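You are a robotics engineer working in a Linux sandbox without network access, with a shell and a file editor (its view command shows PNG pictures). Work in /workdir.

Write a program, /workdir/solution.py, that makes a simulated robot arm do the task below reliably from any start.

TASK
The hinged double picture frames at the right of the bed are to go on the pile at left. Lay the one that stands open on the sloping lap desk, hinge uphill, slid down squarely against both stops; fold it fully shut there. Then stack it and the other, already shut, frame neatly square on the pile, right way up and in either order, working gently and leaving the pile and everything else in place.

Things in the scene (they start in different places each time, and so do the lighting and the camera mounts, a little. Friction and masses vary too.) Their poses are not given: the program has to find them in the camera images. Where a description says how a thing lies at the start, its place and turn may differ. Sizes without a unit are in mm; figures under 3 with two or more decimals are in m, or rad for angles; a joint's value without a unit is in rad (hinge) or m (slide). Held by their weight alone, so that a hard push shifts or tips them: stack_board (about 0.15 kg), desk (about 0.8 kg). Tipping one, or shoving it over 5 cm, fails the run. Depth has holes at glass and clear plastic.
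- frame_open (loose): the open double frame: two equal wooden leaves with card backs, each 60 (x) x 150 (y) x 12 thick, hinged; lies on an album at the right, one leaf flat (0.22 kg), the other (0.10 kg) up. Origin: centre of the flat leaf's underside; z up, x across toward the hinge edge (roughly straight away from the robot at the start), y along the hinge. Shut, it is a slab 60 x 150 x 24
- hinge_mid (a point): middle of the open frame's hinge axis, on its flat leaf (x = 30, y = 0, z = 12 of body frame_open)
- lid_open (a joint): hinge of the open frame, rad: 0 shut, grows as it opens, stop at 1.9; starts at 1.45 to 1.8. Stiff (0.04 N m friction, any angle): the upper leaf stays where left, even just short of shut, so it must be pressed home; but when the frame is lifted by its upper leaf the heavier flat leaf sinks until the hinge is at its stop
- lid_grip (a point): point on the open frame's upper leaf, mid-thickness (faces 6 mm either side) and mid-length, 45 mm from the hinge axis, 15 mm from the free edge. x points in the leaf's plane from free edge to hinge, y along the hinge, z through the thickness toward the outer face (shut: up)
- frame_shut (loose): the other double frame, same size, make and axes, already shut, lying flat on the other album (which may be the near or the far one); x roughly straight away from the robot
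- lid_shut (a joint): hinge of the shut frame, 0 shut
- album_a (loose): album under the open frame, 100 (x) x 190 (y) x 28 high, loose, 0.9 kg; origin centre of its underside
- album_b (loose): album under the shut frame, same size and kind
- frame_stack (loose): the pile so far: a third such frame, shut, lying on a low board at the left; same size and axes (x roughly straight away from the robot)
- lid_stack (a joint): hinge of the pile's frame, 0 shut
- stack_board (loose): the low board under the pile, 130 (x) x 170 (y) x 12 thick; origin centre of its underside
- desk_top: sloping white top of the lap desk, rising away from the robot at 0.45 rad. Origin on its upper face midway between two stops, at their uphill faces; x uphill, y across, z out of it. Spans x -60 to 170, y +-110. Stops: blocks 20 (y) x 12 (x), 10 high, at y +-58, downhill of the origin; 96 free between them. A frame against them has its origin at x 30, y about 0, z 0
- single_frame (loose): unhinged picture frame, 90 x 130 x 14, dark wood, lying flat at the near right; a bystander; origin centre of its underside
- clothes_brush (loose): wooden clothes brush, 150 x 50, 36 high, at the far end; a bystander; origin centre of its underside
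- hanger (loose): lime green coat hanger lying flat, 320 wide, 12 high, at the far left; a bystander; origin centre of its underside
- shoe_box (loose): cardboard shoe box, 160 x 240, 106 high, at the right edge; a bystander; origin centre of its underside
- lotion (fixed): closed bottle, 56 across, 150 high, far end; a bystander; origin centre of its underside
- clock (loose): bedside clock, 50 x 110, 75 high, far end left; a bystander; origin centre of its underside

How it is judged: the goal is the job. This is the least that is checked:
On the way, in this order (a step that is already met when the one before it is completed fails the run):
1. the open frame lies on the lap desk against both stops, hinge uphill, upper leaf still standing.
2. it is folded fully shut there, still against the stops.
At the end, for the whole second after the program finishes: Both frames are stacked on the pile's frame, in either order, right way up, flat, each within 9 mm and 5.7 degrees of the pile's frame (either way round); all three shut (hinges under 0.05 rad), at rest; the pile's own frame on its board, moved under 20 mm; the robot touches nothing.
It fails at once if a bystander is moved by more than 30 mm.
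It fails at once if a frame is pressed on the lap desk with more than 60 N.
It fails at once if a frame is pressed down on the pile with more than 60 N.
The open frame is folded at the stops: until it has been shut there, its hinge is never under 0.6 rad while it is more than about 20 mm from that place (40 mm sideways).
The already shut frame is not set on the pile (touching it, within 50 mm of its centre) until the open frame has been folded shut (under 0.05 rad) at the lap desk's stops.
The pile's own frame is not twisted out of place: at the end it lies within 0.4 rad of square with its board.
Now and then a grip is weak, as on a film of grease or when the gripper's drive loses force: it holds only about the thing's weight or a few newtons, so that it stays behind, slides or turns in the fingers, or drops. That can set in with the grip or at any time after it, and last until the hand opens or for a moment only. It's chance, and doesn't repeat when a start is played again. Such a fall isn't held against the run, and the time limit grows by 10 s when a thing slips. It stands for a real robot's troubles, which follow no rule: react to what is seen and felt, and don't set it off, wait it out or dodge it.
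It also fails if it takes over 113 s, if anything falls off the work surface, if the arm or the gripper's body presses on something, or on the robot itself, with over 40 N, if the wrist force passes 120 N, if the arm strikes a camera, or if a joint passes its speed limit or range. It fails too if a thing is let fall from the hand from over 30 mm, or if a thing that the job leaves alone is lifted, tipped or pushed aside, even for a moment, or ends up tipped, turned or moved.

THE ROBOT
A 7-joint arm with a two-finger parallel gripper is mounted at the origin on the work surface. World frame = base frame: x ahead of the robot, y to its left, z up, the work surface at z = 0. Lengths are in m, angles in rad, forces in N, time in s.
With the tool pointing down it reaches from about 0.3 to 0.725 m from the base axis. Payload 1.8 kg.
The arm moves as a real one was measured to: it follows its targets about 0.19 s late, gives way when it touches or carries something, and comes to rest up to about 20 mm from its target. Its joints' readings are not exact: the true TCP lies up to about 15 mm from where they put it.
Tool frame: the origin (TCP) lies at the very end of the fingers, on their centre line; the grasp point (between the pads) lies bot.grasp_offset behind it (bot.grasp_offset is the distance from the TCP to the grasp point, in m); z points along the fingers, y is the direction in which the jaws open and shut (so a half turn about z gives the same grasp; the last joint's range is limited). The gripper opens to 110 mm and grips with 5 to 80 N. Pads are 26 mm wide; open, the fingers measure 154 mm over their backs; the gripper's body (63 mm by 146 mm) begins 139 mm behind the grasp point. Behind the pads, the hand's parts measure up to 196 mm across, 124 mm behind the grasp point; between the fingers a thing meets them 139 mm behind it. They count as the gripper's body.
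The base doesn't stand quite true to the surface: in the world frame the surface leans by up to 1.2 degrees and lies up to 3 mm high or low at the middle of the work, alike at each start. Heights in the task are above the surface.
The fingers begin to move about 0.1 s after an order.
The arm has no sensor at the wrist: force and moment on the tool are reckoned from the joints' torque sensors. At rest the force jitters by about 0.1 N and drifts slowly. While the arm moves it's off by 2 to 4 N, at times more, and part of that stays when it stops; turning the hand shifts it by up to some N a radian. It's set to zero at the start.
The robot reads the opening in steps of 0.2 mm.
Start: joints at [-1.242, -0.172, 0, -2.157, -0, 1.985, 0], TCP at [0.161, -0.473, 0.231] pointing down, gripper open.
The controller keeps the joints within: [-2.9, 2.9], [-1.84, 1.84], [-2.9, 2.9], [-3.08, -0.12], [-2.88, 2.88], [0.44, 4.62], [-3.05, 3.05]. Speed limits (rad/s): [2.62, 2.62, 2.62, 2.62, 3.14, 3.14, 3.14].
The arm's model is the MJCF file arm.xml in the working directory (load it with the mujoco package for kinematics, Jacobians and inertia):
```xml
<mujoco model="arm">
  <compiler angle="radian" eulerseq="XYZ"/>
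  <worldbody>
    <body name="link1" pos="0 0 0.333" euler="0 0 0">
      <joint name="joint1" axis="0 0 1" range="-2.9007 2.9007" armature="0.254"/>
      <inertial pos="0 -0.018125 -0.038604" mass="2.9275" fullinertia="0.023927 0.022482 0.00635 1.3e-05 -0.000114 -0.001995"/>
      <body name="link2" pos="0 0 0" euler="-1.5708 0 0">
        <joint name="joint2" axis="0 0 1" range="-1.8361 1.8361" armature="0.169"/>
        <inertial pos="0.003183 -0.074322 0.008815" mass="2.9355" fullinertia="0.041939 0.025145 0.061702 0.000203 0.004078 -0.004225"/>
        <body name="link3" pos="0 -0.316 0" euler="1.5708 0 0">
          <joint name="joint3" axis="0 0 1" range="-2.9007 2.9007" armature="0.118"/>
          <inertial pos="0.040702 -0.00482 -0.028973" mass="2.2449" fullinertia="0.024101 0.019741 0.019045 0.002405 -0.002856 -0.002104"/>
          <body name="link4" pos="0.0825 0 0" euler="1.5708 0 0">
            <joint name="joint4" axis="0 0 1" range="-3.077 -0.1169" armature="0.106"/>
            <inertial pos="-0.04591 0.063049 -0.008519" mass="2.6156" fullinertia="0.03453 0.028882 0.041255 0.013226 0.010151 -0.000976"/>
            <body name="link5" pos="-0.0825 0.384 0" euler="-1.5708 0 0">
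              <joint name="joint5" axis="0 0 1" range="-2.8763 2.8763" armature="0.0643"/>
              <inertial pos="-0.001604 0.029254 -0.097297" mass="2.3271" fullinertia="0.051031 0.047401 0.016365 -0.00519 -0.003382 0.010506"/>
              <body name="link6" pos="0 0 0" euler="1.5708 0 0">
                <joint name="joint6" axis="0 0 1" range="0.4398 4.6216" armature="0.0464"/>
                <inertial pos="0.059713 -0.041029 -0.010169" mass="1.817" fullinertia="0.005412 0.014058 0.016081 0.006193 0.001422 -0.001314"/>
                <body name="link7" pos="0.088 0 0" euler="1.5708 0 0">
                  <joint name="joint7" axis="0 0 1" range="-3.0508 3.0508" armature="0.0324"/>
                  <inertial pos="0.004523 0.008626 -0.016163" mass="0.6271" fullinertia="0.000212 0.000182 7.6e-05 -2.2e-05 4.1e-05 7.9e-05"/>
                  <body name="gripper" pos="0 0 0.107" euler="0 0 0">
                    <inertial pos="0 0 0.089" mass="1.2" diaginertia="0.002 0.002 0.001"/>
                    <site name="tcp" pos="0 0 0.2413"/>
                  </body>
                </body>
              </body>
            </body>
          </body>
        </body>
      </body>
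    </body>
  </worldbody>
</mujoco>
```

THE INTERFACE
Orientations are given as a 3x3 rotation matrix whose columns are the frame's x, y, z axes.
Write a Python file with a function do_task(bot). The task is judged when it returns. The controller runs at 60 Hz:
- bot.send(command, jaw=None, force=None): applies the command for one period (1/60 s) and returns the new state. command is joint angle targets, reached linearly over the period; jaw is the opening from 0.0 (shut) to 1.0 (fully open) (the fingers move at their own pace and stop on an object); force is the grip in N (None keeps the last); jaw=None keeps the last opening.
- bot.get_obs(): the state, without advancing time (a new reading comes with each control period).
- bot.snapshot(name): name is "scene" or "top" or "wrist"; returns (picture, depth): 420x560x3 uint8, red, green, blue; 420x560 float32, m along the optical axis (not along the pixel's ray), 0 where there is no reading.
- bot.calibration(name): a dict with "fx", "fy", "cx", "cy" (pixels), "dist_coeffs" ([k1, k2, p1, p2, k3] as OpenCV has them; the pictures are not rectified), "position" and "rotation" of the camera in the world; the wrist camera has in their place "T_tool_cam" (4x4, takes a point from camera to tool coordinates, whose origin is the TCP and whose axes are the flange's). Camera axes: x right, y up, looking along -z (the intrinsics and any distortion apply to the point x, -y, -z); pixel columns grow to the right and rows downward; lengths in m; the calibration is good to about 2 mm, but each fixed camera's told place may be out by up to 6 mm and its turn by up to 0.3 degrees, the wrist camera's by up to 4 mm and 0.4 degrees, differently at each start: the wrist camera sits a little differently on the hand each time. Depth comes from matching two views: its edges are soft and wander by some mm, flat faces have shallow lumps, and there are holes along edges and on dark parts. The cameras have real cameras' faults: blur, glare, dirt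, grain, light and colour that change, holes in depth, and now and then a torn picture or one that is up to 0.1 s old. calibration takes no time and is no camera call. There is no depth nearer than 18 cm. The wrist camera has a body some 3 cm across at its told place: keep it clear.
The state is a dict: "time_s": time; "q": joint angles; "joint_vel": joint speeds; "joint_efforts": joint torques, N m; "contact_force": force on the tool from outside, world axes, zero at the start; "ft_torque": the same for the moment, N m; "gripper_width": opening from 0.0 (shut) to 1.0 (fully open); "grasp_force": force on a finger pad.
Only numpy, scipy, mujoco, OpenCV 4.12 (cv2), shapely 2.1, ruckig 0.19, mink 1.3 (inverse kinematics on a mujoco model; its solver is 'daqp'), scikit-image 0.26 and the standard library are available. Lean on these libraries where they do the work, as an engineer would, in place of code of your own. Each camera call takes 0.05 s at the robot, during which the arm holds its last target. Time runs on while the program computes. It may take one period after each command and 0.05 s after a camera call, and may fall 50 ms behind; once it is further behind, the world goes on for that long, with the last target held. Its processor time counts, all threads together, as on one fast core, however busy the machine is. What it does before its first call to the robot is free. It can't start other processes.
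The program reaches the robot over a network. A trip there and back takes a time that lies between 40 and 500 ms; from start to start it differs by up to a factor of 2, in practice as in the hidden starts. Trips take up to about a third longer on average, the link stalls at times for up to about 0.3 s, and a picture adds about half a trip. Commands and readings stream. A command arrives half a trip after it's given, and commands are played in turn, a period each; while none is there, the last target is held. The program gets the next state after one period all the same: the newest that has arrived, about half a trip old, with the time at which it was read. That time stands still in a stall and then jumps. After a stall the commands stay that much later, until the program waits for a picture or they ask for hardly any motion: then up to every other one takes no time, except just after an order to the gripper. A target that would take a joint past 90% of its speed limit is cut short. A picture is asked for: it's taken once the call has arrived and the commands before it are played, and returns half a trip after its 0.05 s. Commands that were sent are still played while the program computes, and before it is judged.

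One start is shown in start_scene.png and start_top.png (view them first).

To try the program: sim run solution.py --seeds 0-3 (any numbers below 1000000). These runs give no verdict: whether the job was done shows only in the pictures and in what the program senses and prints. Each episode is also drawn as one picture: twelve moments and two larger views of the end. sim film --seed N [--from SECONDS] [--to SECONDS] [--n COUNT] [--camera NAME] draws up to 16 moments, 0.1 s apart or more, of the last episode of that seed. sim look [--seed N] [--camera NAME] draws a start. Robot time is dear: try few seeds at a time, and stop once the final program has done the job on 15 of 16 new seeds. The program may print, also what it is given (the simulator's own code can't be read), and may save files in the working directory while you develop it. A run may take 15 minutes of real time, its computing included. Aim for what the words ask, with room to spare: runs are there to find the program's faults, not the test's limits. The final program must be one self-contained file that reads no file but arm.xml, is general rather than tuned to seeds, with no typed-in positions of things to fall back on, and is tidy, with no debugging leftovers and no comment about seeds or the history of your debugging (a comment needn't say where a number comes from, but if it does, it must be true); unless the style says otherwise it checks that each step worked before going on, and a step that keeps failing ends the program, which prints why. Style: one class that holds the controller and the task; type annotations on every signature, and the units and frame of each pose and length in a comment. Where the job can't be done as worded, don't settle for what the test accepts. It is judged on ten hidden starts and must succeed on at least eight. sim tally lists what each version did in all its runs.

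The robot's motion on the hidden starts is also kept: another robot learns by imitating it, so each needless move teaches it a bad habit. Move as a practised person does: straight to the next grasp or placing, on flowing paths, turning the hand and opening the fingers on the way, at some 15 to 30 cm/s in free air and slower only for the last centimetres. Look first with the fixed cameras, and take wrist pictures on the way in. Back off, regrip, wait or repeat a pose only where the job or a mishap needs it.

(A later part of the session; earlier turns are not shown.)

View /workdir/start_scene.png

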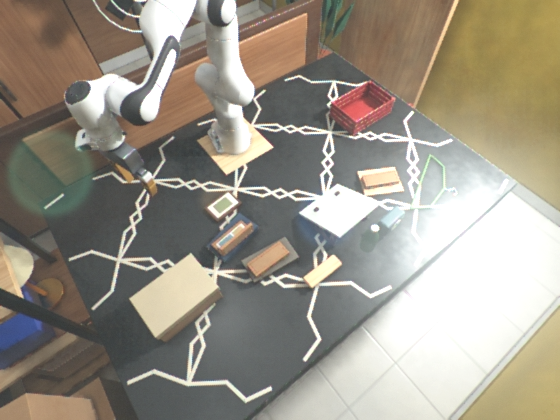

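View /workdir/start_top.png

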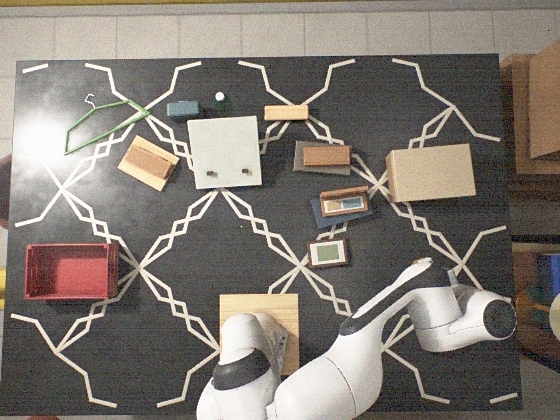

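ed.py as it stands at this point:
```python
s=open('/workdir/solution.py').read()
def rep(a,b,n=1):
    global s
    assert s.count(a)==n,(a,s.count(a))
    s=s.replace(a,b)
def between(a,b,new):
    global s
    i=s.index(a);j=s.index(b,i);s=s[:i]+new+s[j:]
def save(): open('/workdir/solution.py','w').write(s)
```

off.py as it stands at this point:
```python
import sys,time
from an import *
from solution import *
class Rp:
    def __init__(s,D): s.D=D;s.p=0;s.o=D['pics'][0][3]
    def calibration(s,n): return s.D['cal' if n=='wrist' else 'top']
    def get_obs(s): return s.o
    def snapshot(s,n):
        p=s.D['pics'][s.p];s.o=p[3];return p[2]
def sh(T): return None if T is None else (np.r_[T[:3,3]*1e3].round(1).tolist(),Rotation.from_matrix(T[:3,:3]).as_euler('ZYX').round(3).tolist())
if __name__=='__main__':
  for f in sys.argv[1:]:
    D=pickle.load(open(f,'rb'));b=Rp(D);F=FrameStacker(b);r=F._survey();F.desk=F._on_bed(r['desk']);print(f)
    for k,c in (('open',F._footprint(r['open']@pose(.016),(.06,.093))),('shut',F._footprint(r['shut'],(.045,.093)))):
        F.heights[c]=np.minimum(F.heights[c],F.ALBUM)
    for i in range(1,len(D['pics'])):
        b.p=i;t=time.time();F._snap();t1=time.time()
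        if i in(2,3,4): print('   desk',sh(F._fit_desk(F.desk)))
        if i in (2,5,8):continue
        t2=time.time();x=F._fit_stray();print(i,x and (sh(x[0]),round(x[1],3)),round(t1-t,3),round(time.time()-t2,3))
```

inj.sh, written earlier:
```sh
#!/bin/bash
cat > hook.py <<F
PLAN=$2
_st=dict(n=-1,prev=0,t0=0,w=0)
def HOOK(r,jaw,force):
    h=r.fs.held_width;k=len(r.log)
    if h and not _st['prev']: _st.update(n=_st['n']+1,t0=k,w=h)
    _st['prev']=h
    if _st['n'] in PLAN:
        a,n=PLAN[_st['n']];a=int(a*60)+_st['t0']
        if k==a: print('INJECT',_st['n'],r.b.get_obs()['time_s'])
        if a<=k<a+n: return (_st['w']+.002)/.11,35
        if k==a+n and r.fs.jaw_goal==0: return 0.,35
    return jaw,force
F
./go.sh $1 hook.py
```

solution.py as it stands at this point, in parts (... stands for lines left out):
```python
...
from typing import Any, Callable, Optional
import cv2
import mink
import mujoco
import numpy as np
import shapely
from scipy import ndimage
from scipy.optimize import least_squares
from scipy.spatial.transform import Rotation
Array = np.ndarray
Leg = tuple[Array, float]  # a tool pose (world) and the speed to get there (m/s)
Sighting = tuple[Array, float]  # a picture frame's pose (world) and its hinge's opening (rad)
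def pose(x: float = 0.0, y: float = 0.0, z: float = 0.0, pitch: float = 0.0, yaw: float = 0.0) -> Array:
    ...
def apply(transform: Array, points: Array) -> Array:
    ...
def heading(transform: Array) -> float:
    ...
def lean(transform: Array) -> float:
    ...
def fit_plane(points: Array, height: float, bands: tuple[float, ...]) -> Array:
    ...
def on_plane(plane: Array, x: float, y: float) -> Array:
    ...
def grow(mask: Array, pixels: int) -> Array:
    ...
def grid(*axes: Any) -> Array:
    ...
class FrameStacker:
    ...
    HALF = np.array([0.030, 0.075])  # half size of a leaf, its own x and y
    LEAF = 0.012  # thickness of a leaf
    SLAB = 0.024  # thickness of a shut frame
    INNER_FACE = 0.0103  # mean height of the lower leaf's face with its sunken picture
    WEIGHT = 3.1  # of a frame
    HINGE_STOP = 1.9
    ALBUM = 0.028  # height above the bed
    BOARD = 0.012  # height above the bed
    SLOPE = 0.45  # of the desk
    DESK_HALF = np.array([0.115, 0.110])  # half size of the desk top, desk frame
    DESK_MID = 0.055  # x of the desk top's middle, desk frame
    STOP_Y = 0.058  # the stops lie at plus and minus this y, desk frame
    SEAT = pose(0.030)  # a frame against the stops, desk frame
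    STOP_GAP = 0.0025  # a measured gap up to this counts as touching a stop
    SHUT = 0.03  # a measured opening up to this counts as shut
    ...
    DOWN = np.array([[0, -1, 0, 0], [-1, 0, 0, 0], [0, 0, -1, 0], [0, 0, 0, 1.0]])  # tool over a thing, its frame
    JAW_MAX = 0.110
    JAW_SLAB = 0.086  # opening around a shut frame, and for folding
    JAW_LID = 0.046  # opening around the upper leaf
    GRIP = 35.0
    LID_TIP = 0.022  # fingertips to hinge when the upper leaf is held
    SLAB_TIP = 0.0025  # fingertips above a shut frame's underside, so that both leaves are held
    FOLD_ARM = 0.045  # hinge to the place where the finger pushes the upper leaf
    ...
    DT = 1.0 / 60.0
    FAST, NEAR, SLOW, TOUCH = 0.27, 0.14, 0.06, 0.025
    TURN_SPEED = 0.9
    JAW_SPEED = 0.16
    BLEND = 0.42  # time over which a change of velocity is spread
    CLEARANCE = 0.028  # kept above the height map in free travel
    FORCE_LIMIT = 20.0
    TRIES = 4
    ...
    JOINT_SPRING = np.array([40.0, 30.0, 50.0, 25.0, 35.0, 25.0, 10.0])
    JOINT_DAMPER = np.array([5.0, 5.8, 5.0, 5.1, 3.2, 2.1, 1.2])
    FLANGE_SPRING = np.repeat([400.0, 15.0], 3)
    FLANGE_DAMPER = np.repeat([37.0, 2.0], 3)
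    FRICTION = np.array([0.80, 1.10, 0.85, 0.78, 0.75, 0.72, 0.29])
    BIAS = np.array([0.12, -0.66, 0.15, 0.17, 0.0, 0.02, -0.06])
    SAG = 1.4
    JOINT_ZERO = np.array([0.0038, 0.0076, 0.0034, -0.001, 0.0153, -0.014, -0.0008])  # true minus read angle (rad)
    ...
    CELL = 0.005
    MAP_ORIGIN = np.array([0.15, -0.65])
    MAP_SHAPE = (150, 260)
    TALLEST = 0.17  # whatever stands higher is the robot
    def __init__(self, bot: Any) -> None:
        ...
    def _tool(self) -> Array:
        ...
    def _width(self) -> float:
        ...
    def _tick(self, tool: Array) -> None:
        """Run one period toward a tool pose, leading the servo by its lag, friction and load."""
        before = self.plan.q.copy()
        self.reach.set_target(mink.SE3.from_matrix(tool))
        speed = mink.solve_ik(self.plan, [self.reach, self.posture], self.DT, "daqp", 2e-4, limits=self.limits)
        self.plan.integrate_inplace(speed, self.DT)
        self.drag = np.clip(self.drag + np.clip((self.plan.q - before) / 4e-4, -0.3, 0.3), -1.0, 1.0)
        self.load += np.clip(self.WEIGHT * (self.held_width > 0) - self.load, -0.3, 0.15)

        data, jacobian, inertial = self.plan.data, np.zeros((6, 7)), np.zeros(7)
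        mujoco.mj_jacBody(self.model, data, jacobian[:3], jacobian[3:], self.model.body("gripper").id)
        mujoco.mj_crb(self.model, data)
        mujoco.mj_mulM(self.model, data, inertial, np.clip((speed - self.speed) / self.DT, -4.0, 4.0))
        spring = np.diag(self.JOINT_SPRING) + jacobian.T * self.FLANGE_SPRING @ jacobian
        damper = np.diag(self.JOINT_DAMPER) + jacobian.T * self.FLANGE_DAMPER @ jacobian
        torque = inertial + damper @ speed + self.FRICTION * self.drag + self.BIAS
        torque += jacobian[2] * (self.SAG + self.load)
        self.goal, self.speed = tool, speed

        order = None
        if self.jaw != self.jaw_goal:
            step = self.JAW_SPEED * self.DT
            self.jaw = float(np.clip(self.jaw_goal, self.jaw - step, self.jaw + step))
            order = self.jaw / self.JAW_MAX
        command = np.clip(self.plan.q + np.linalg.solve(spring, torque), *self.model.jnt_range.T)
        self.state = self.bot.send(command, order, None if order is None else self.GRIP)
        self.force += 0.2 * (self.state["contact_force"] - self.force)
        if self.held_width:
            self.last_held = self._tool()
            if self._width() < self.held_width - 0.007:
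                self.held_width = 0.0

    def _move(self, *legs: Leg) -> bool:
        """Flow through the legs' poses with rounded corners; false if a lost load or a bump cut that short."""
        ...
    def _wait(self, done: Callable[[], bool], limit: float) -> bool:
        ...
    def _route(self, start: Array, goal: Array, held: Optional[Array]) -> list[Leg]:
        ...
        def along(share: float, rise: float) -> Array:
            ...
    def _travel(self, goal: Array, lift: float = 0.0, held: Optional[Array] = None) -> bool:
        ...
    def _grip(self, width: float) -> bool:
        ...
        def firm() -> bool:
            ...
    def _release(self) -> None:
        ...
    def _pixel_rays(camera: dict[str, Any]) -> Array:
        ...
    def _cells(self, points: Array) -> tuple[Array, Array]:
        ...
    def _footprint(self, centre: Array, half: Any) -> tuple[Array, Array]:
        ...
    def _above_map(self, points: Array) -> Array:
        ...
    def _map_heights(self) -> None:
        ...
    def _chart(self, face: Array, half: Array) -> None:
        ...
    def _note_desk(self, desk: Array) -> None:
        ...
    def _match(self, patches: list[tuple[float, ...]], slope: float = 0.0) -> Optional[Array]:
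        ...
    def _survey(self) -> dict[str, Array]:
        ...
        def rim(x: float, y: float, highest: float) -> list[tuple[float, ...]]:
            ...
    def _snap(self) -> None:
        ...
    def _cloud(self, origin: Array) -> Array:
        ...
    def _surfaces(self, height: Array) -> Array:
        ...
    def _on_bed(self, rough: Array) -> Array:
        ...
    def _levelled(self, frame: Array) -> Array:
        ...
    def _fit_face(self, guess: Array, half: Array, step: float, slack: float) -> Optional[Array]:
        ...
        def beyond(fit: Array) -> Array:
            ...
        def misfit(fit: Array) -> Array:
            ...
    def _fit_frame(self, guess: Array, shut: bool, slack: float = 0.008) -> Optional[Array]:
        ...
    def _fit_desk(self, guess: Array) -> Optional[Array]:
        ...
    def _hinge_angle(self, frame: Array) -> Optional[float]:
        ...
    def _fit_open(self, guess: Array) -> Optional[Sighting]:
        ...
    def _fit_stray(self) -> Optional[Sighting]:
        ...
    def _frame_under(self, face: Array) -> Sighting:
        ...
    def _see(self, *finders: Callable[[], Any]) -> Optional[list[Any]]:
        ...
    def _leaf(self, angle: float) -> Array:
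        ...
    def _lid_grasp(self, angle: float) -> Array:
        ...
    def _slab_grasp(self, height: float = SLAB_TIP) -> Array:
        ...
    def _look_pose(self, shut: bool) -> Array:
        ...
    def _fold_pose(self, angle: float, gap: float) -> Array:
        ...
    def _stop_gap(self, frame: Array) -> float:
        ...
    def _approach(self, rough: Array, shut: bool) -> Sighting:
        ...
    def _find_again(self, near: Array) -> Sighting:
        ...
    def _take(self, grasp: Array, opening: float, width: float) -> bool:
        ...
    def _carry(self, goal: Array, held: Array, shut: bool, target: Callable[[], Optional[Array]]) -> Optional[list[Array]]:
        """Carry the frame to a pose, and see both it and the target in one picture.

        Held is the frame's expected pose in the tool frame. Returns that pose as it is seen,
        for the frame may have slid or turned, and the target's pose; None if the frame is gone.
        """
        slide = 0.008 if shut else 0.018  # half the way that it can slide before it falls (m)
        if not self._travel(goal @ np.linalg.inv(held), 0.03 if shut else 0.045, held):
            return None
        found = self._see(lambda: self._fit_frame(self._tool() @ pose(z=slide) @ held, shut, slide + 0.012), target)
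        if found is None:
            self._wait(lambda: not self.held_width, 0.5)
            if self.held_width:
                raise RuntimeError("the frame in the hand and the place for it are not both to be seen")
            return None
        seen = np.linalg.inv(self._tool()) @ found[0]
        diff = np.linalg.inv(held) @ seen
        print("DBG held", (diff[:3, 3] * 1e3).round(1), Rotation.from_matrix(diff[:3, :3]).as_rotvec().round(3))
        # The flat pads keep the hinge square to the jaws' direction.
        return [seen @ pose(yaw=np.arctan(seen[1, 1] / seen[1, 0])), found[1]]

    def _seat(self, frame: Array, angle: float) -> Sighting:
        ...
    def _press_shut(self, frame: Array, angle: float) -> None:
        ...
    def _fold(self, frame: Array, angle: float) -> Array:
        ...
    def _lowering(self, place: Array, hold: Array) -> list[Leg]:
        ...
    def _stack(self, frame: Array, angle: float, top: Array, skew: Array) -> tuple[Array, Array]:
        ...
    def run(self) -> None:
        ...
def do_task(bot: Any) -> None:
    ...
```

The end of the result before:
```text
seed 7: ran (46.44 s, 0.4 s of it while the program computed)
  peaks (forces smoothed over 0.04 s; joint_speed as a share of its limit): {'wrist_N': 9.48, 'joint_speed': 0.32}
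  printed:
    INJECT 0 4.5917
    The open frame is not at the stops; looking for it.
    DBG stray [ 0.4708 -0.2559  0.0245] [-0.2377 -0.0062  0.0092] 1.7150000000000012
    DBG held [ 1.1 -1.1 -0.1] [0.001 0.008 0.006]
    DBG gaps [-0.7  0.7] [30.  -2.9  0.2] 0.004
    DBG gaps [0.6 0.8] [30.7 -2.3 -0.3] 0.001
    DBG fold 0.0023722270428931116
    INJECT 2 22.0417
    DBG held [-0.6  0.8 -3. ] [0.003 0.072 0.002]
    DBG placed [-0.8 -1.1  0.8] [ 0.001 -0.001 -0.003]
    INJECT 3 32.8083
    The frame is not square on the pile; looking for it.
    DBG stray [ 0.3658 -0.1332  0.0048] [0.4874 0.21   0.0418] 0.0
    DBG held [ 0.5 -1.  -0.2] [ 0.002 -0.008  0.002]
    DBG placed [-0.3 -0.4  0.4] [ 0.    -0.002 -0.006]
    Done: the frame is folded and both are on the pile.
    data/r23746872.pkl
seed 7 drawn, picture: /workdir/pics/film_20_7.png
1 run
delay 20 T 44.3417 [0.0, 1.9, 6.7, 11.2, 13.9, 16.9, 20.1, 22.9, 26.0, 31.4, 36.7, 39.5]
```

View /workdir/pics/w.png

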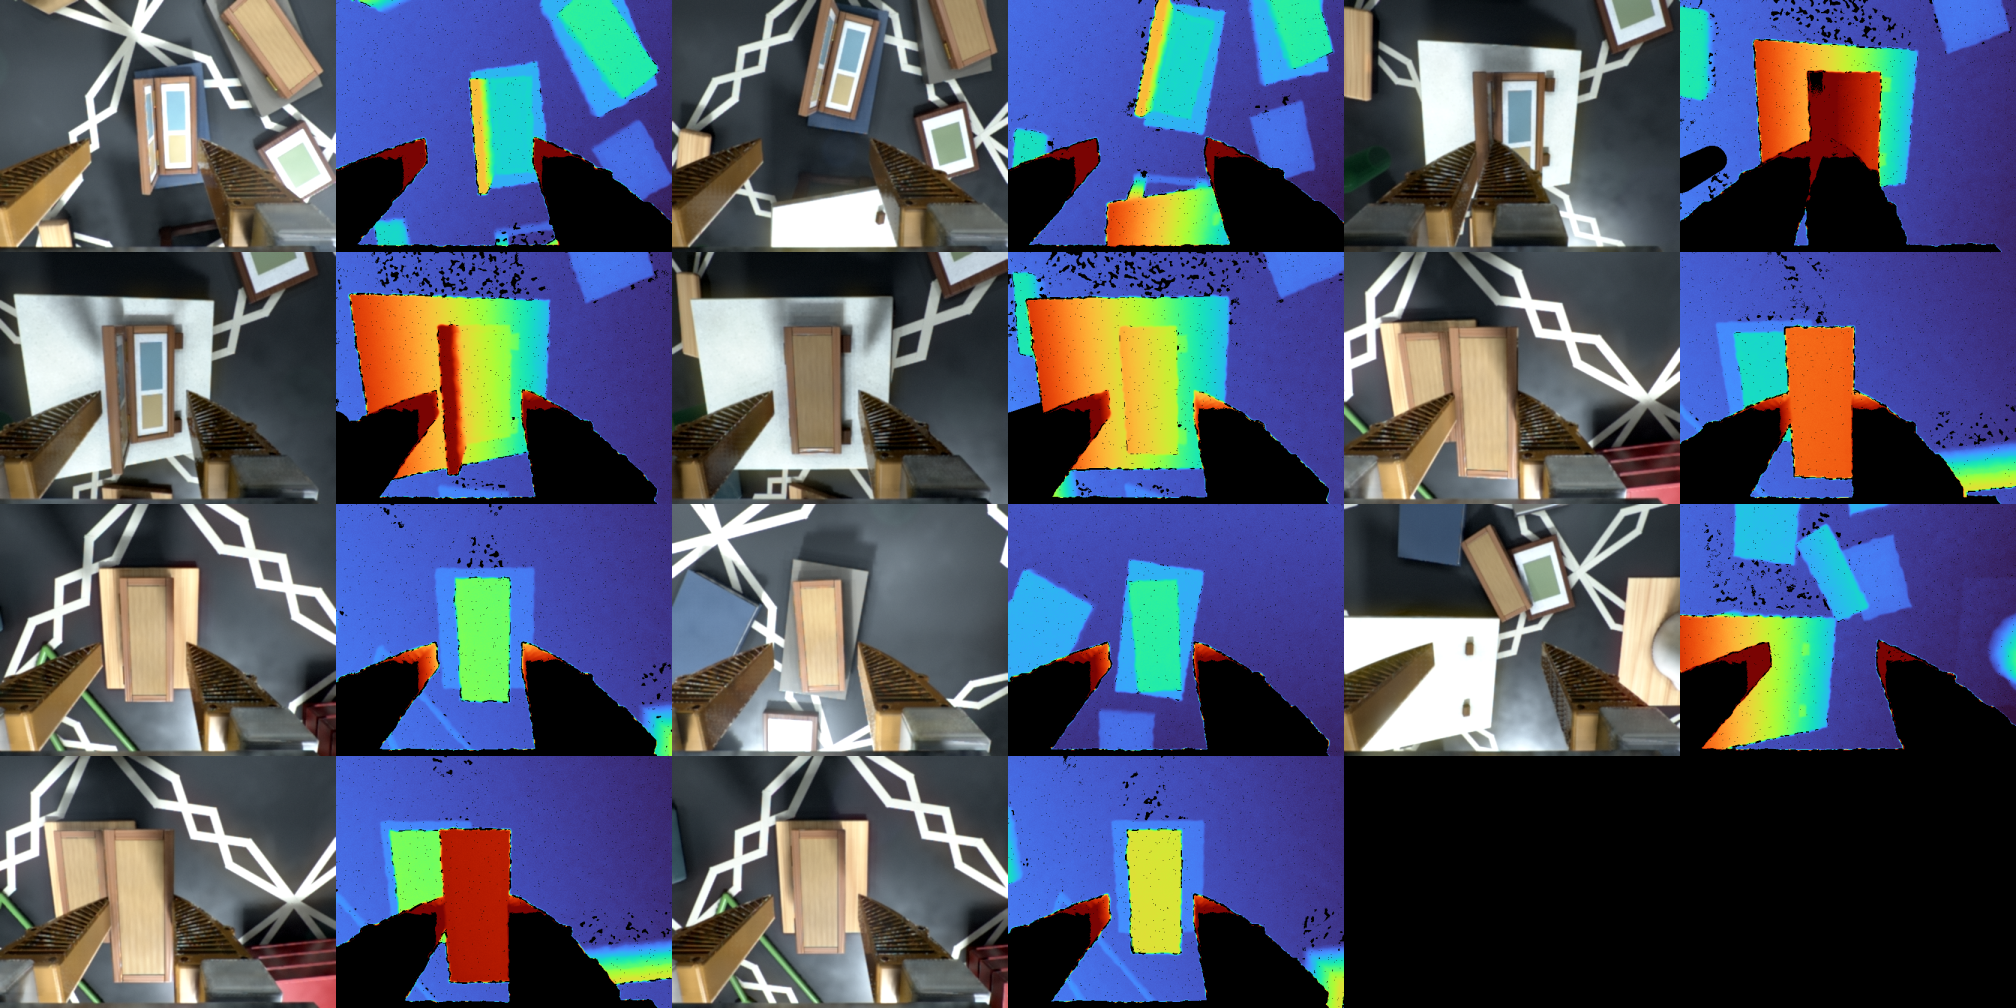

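```bash
cd /workdir; python - <<'E'
from ed import *
rep('''        if self.held_width:
            self.last_held = self._tool()
            if self._width() < self.held_width - 0.007:
                self.held_width = 0.0
''','''        if self._width() < self.held_width - 0.007:
            self.held_width = 0.0
        if self.held_width and self.state["grasp_force"] > 0.5:
            self.last_held = self._tool()
''')
save()
E
./inj.sh 8 "{0:(0.9,20),2:(0.9,5),3:(1.5,20)}"; python tr.py; cp pics/w.png pics/w1.png;  ./inj.sh 9 "{0:(1.0,5),1:(0.5,20),3:(1.2,4)}"; python tr.py
```

View /workdir/pics/w1.png

View /workdir/pics/w.png

```text
seed 8: ran (53.92 s, 0.74 s of it while the program computed)
  peaks (forces smoothed over 0.04 s; joint_speed as a share of its limit): {'wrist_N': 7.55, 'joint_speed': 0.54}
  printed:
    INJECT 0 5.7333
    The open frame is not at the stops; looking for it.
    DBG stray [ 0.5266 -0.0748  0.0178] [-0.0064  0.0082 -0.2164] 1.875000000000001
    DBG held [ 0.7 -1.4 -1.7] [-0.006  0.01   0.002]
    DBG gaps [-0.5 -0. ] [29.8 -4.3 -0.1] 0.003
    DBG gaps [0.9 1. ] [31.  -4.7 -0.5] 0.001
    DBG fold 0.0010738950100001763
    INJECT 2 23.0833
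    The frame is not square on the pile; looking for it.
    DBG stray [0.3853 0.3146 0.0018] [ 0.0893 -0.0067  0.009 ] 0.0
    DBG held [-0.  -1.3 -1.7] [-0.004  0.001 -0.006]
    INJECT 3 30.5167
    The frame is not square on the pile; looking for it.
    DBG stray [0.3855 0.4197 0.0004] [-0.0623 -0.0033  0.0038] 0.0004024451369880432
    DBG held [0.3 2.7 0. ] [ 0.004 -0.003  0.002]
    DBG placed [-1.1 -1.   0.9] [ 0.    -0.003 -0.005]
    DBG held [ 0.6 -2.  -1. ] [-0.002 -0.002 -0.004]
    DBG placed [-1.1 -1.2  0.2] [-0.001 -0.002 -0.006]
    Done: the frame is folded and both are on the pile.
    data/r23856780.pkl
seed 8 drawn, picture: /workdir/pics/film_21_8.png
1 run
delay 19 T 51.9583 [0.0, 2.0, 7.5, 12.0, 14.7, 17.7, 22.2, 26.1, 28.9, 32.4, 35.2, 38.1, 42.9, 45.7]
seed 9: ran (44.09 s, 0.7 s of it while the program computed)
  peaks (forces smoothed over 0.04 s; joint_speed as a share of its limit): {'wrist_N': 7.89, 'joint_speed': 0.37}
  printed:
    INJECT 0 5.625
    DBG held [ -8.4  -5.1 -31.6] [-0.077 -0.054  0.038]
    DBG gaps [ 0.5 -0.6] [30. -5. -0.] 0.001
    DBG gaps [0.5 0.3] [30.4 -5.  -0.4] 0.001
    DBG fold 0.0002211805278635249
    INJECT 1 15.3333
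    The frame is not square on the pile; looking for it.
    DBG stray [ 0.3819  0.0947 -0.0007] [-0.0429 -0.0105  0.0001] 0.0
    DBG held [-2.3 -1.9 -0.2] [-0.     0.002  0.003]
    DBG placed [-0.3 -1.1  0.5] [ 0.    -0.002  0.002]
    INJECT 3 32.0917
    The frame is not square on the pile; looking for it.
    DBG stray [ 0.4374 -0.1159 -0.0014] [ 0.1666 -0.0086 -0.0008] 0.0
    DBG held [-2.3 -1.6 -0.3] [-0.    -0.002 -0.002]
    DBG placed [-0.1 -0.9  0.2] [ 0.    -0.004  0.   ]
    Done: the frame is folded and both are on the pile.
    data/r23941854.pkl
seed 9 drawn, picture: /workdir/pics/film_22_9.png
1 run
delay 16 T 42.325 [0.0, 2.1, 5.9, 8.4, 11.4, 15.9, 20.2, 23.0, 25.8, 30.8, 35.3, 38.1]
```

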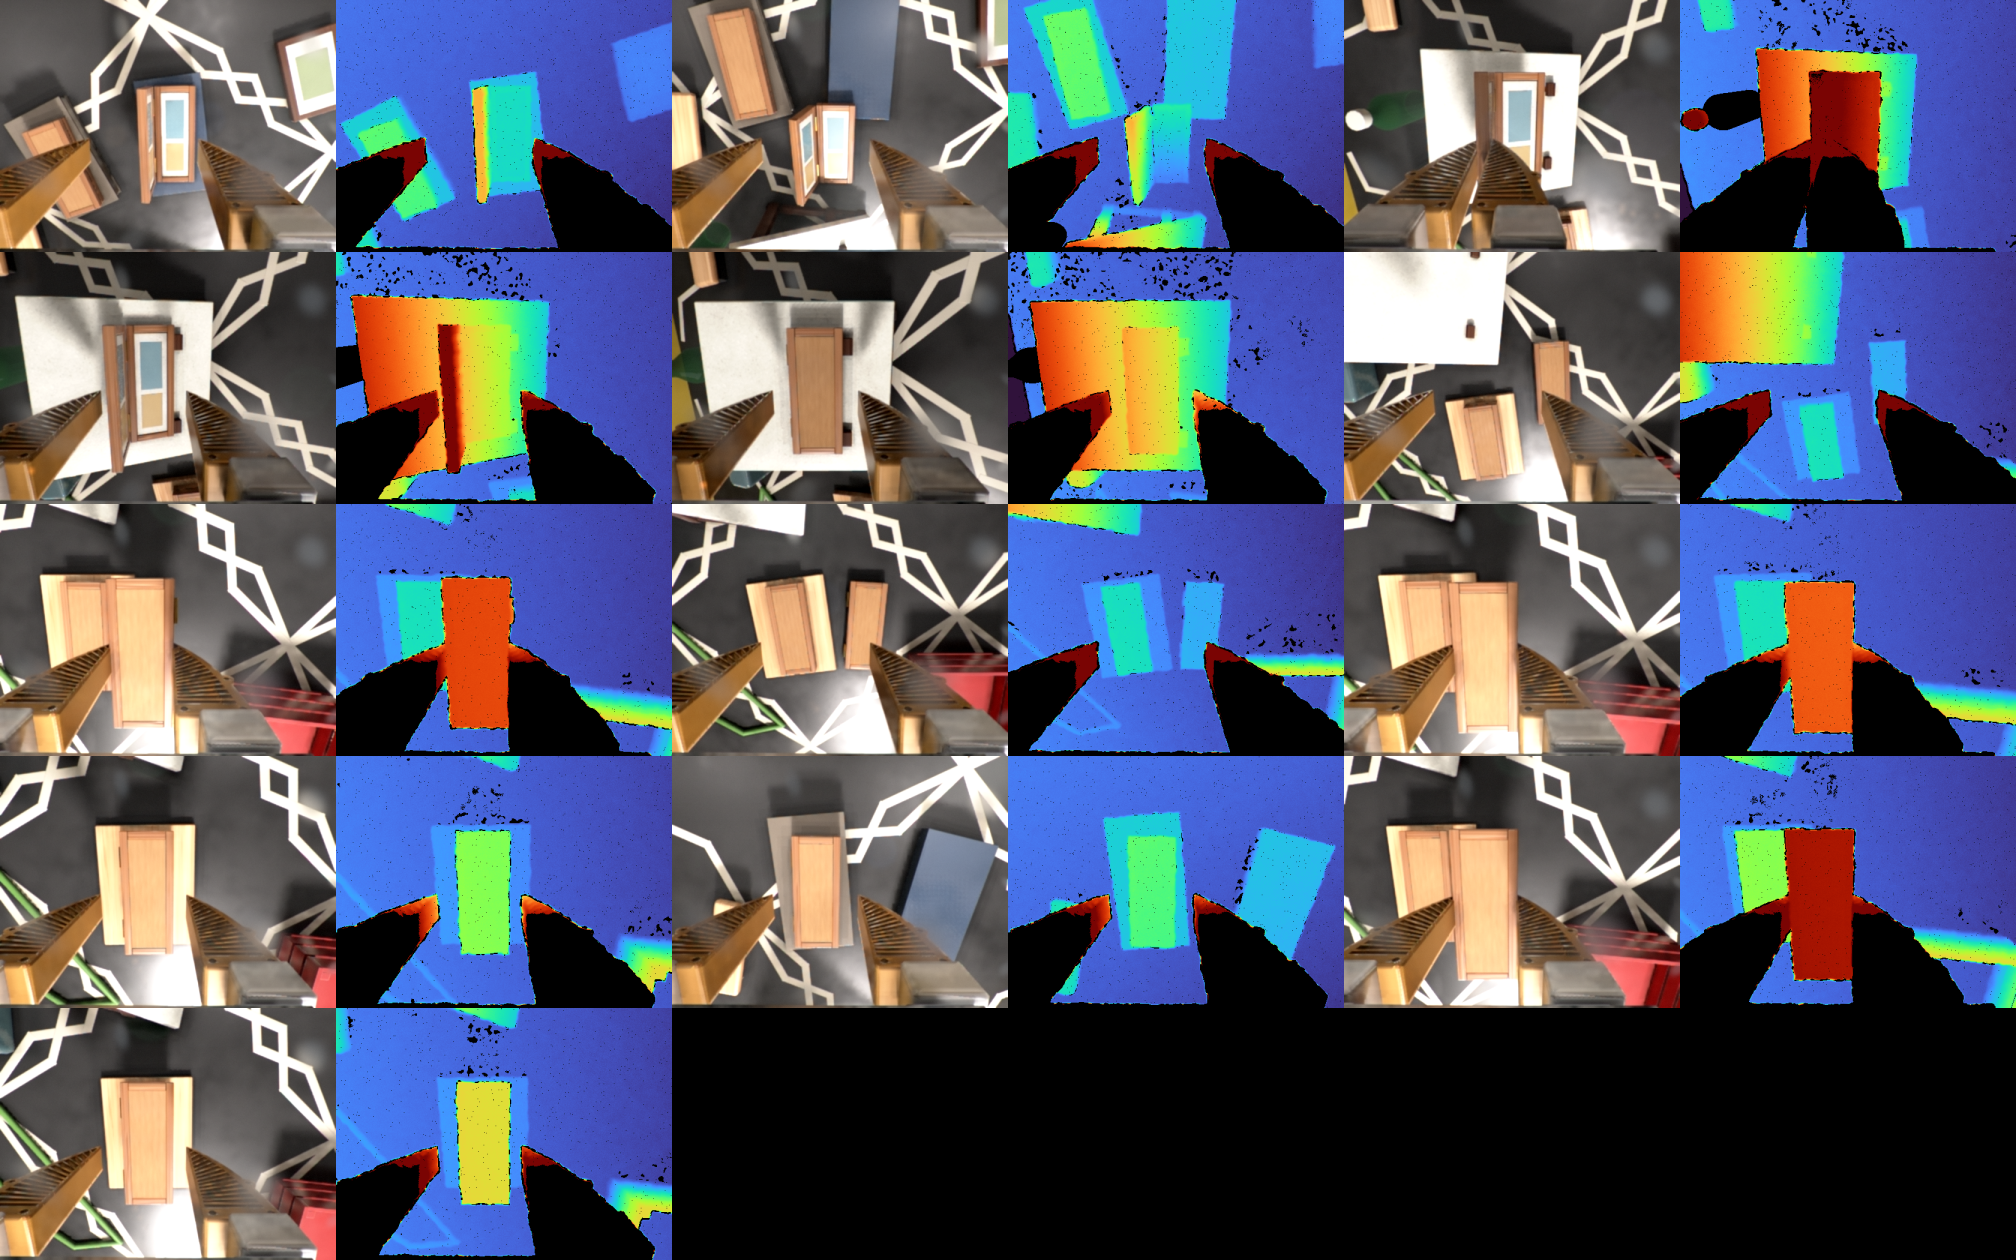

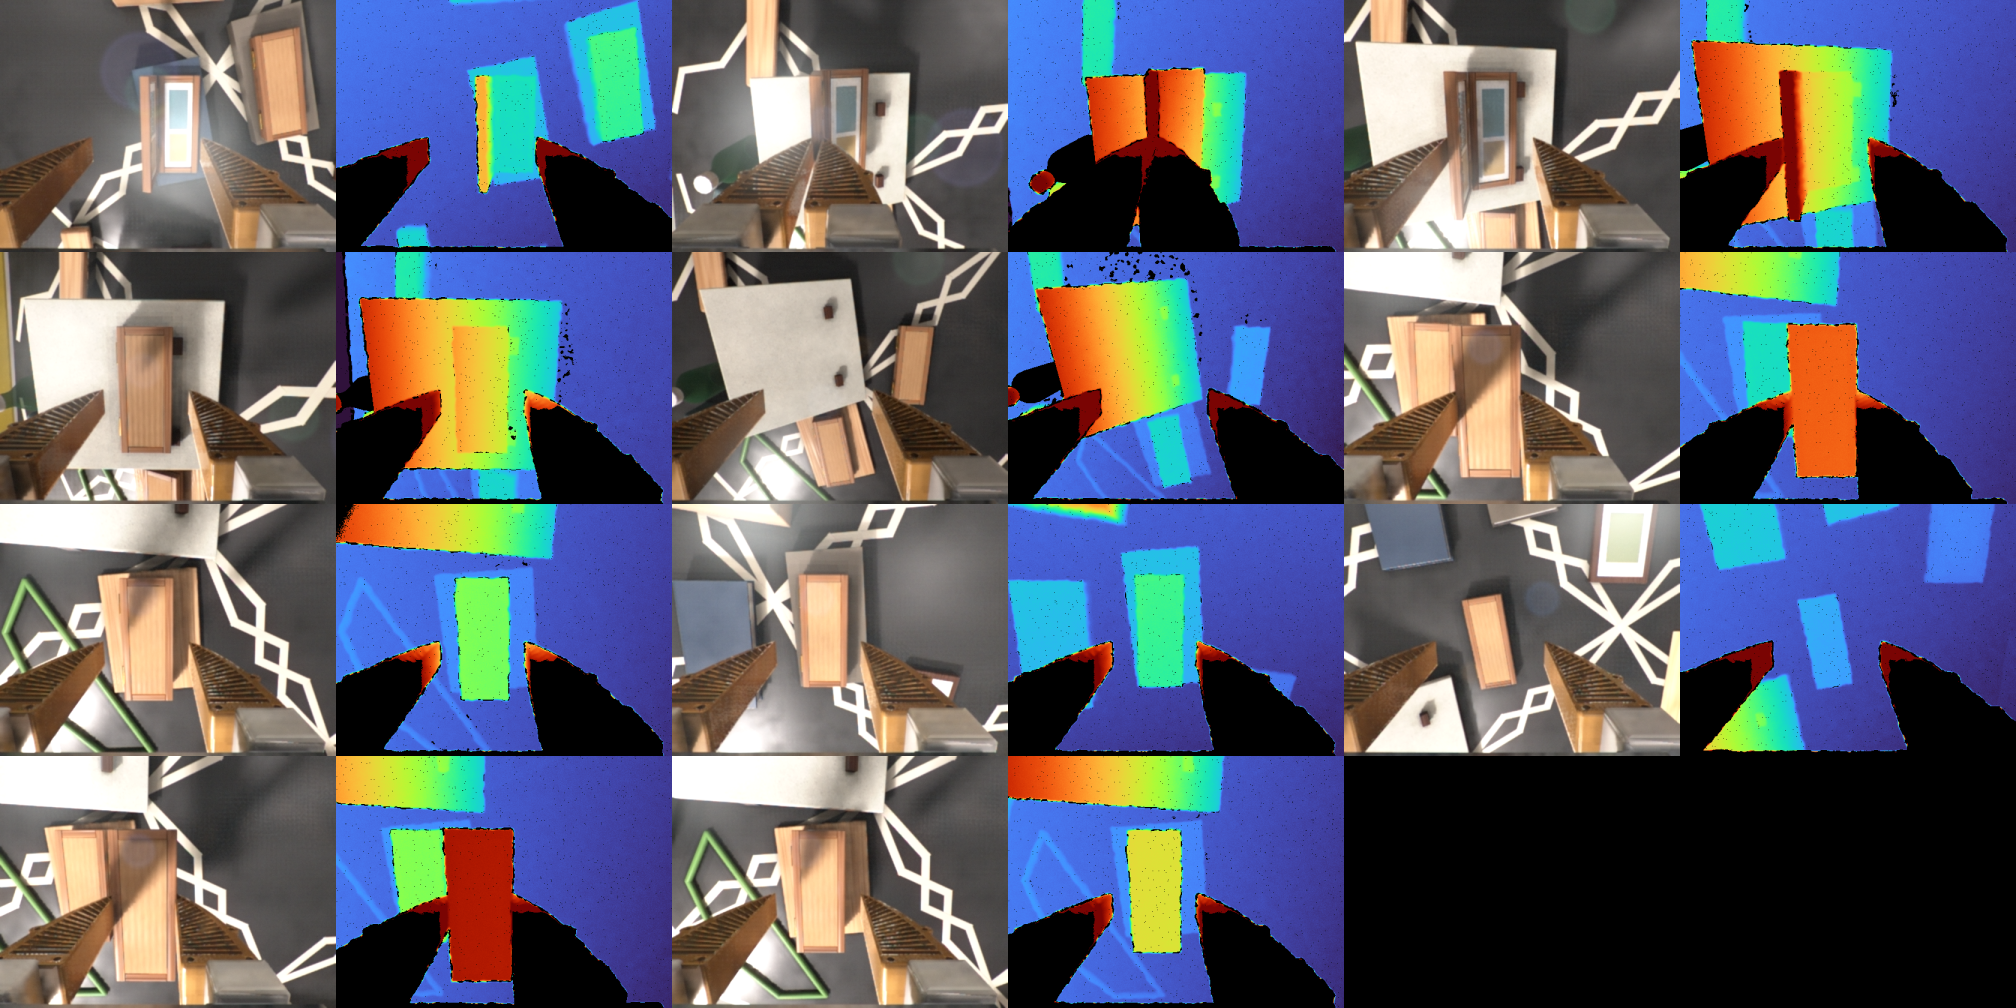

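```bash
cd /workdir; cat > zoom.py <<'E'
from off import *
def strips(f,idx):
    D=pickle.load(open(f,'rb'));b=Rp(D);F=FrameStacker(b);r=F._survey();F.desk=F._on_bed(r['desk']);out=[]
    for k,c in (('shut',F._footprint(r['shut'],(.045,.093))),): F.heights[c]=np.minimum(F.heights[c],F.ALBUM)
    for i,held in idx:
        b.p=i;F._snap();im=D['pics'][i][2][0]
        T=F._fit_frame(F._tool()@np.linalg.inv(F._slab_grasp()),True,.02) if held else F._fit_stray()[0]
        c=D['cal'];K=np.array([[c['fx'],0,c['cx']],[0,c['fy'],c['cy']],[0,0,1]])
        g=grid(np.arange(.05,-.05,-.0005),np.arange(-.09,.09,.0005),[.012]);Pc=apply(np.linalg.inv(F.eye)@T,g)*[1,-1,-1]
        uv=cv2.projectPoints(Pc,np.zeros(3),np.zeros(3),K,c['dist_coeffs'])[0].reshape(360,200,2).astype(np.float32)
        h=F._cloud(T)[...,2];hc=cv2.applyColorMap(np.clip((h+.01)/.04*255,0,255).astype(np.uint8),cv2.COLORMAP_TURBO);hc[D['pics'][i][2][1]==0]=0
        o=np.vstack([cv2.remap(a,uv,None,cv2.INTER_CUBIC) for a in (im[...,::-1].copy(),hc)]);o[360:,[40,160]]=255
        cv2.putText(o,f'{i} {(np.linalg.inv(T)@F.eye)[0,3]*1e3:.0f}',(3,12),0,.5,(0,0,255));out.append(o)
    return out
if __name__=='__main__':
    a=strips('data/r23856780.pkl',[(5,0),(6,0),(7,1),(8,0),(9,1),(10,0),(11,0),(12,1),(13,0)])
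    b=strips('data/r23941854.pkl',[(4,0),(5,0),(6,1),(7,0),(8,0),(9,0),(10,1)])+strips('data/r23746872.pkl',[(9,0),(10,1)])
    cv2.imwrite('pics/z.png',np.vstack([np.hstack(a),np.hstack(b)]))
E
python zoom.py
```

View /workdir/pics/z.png

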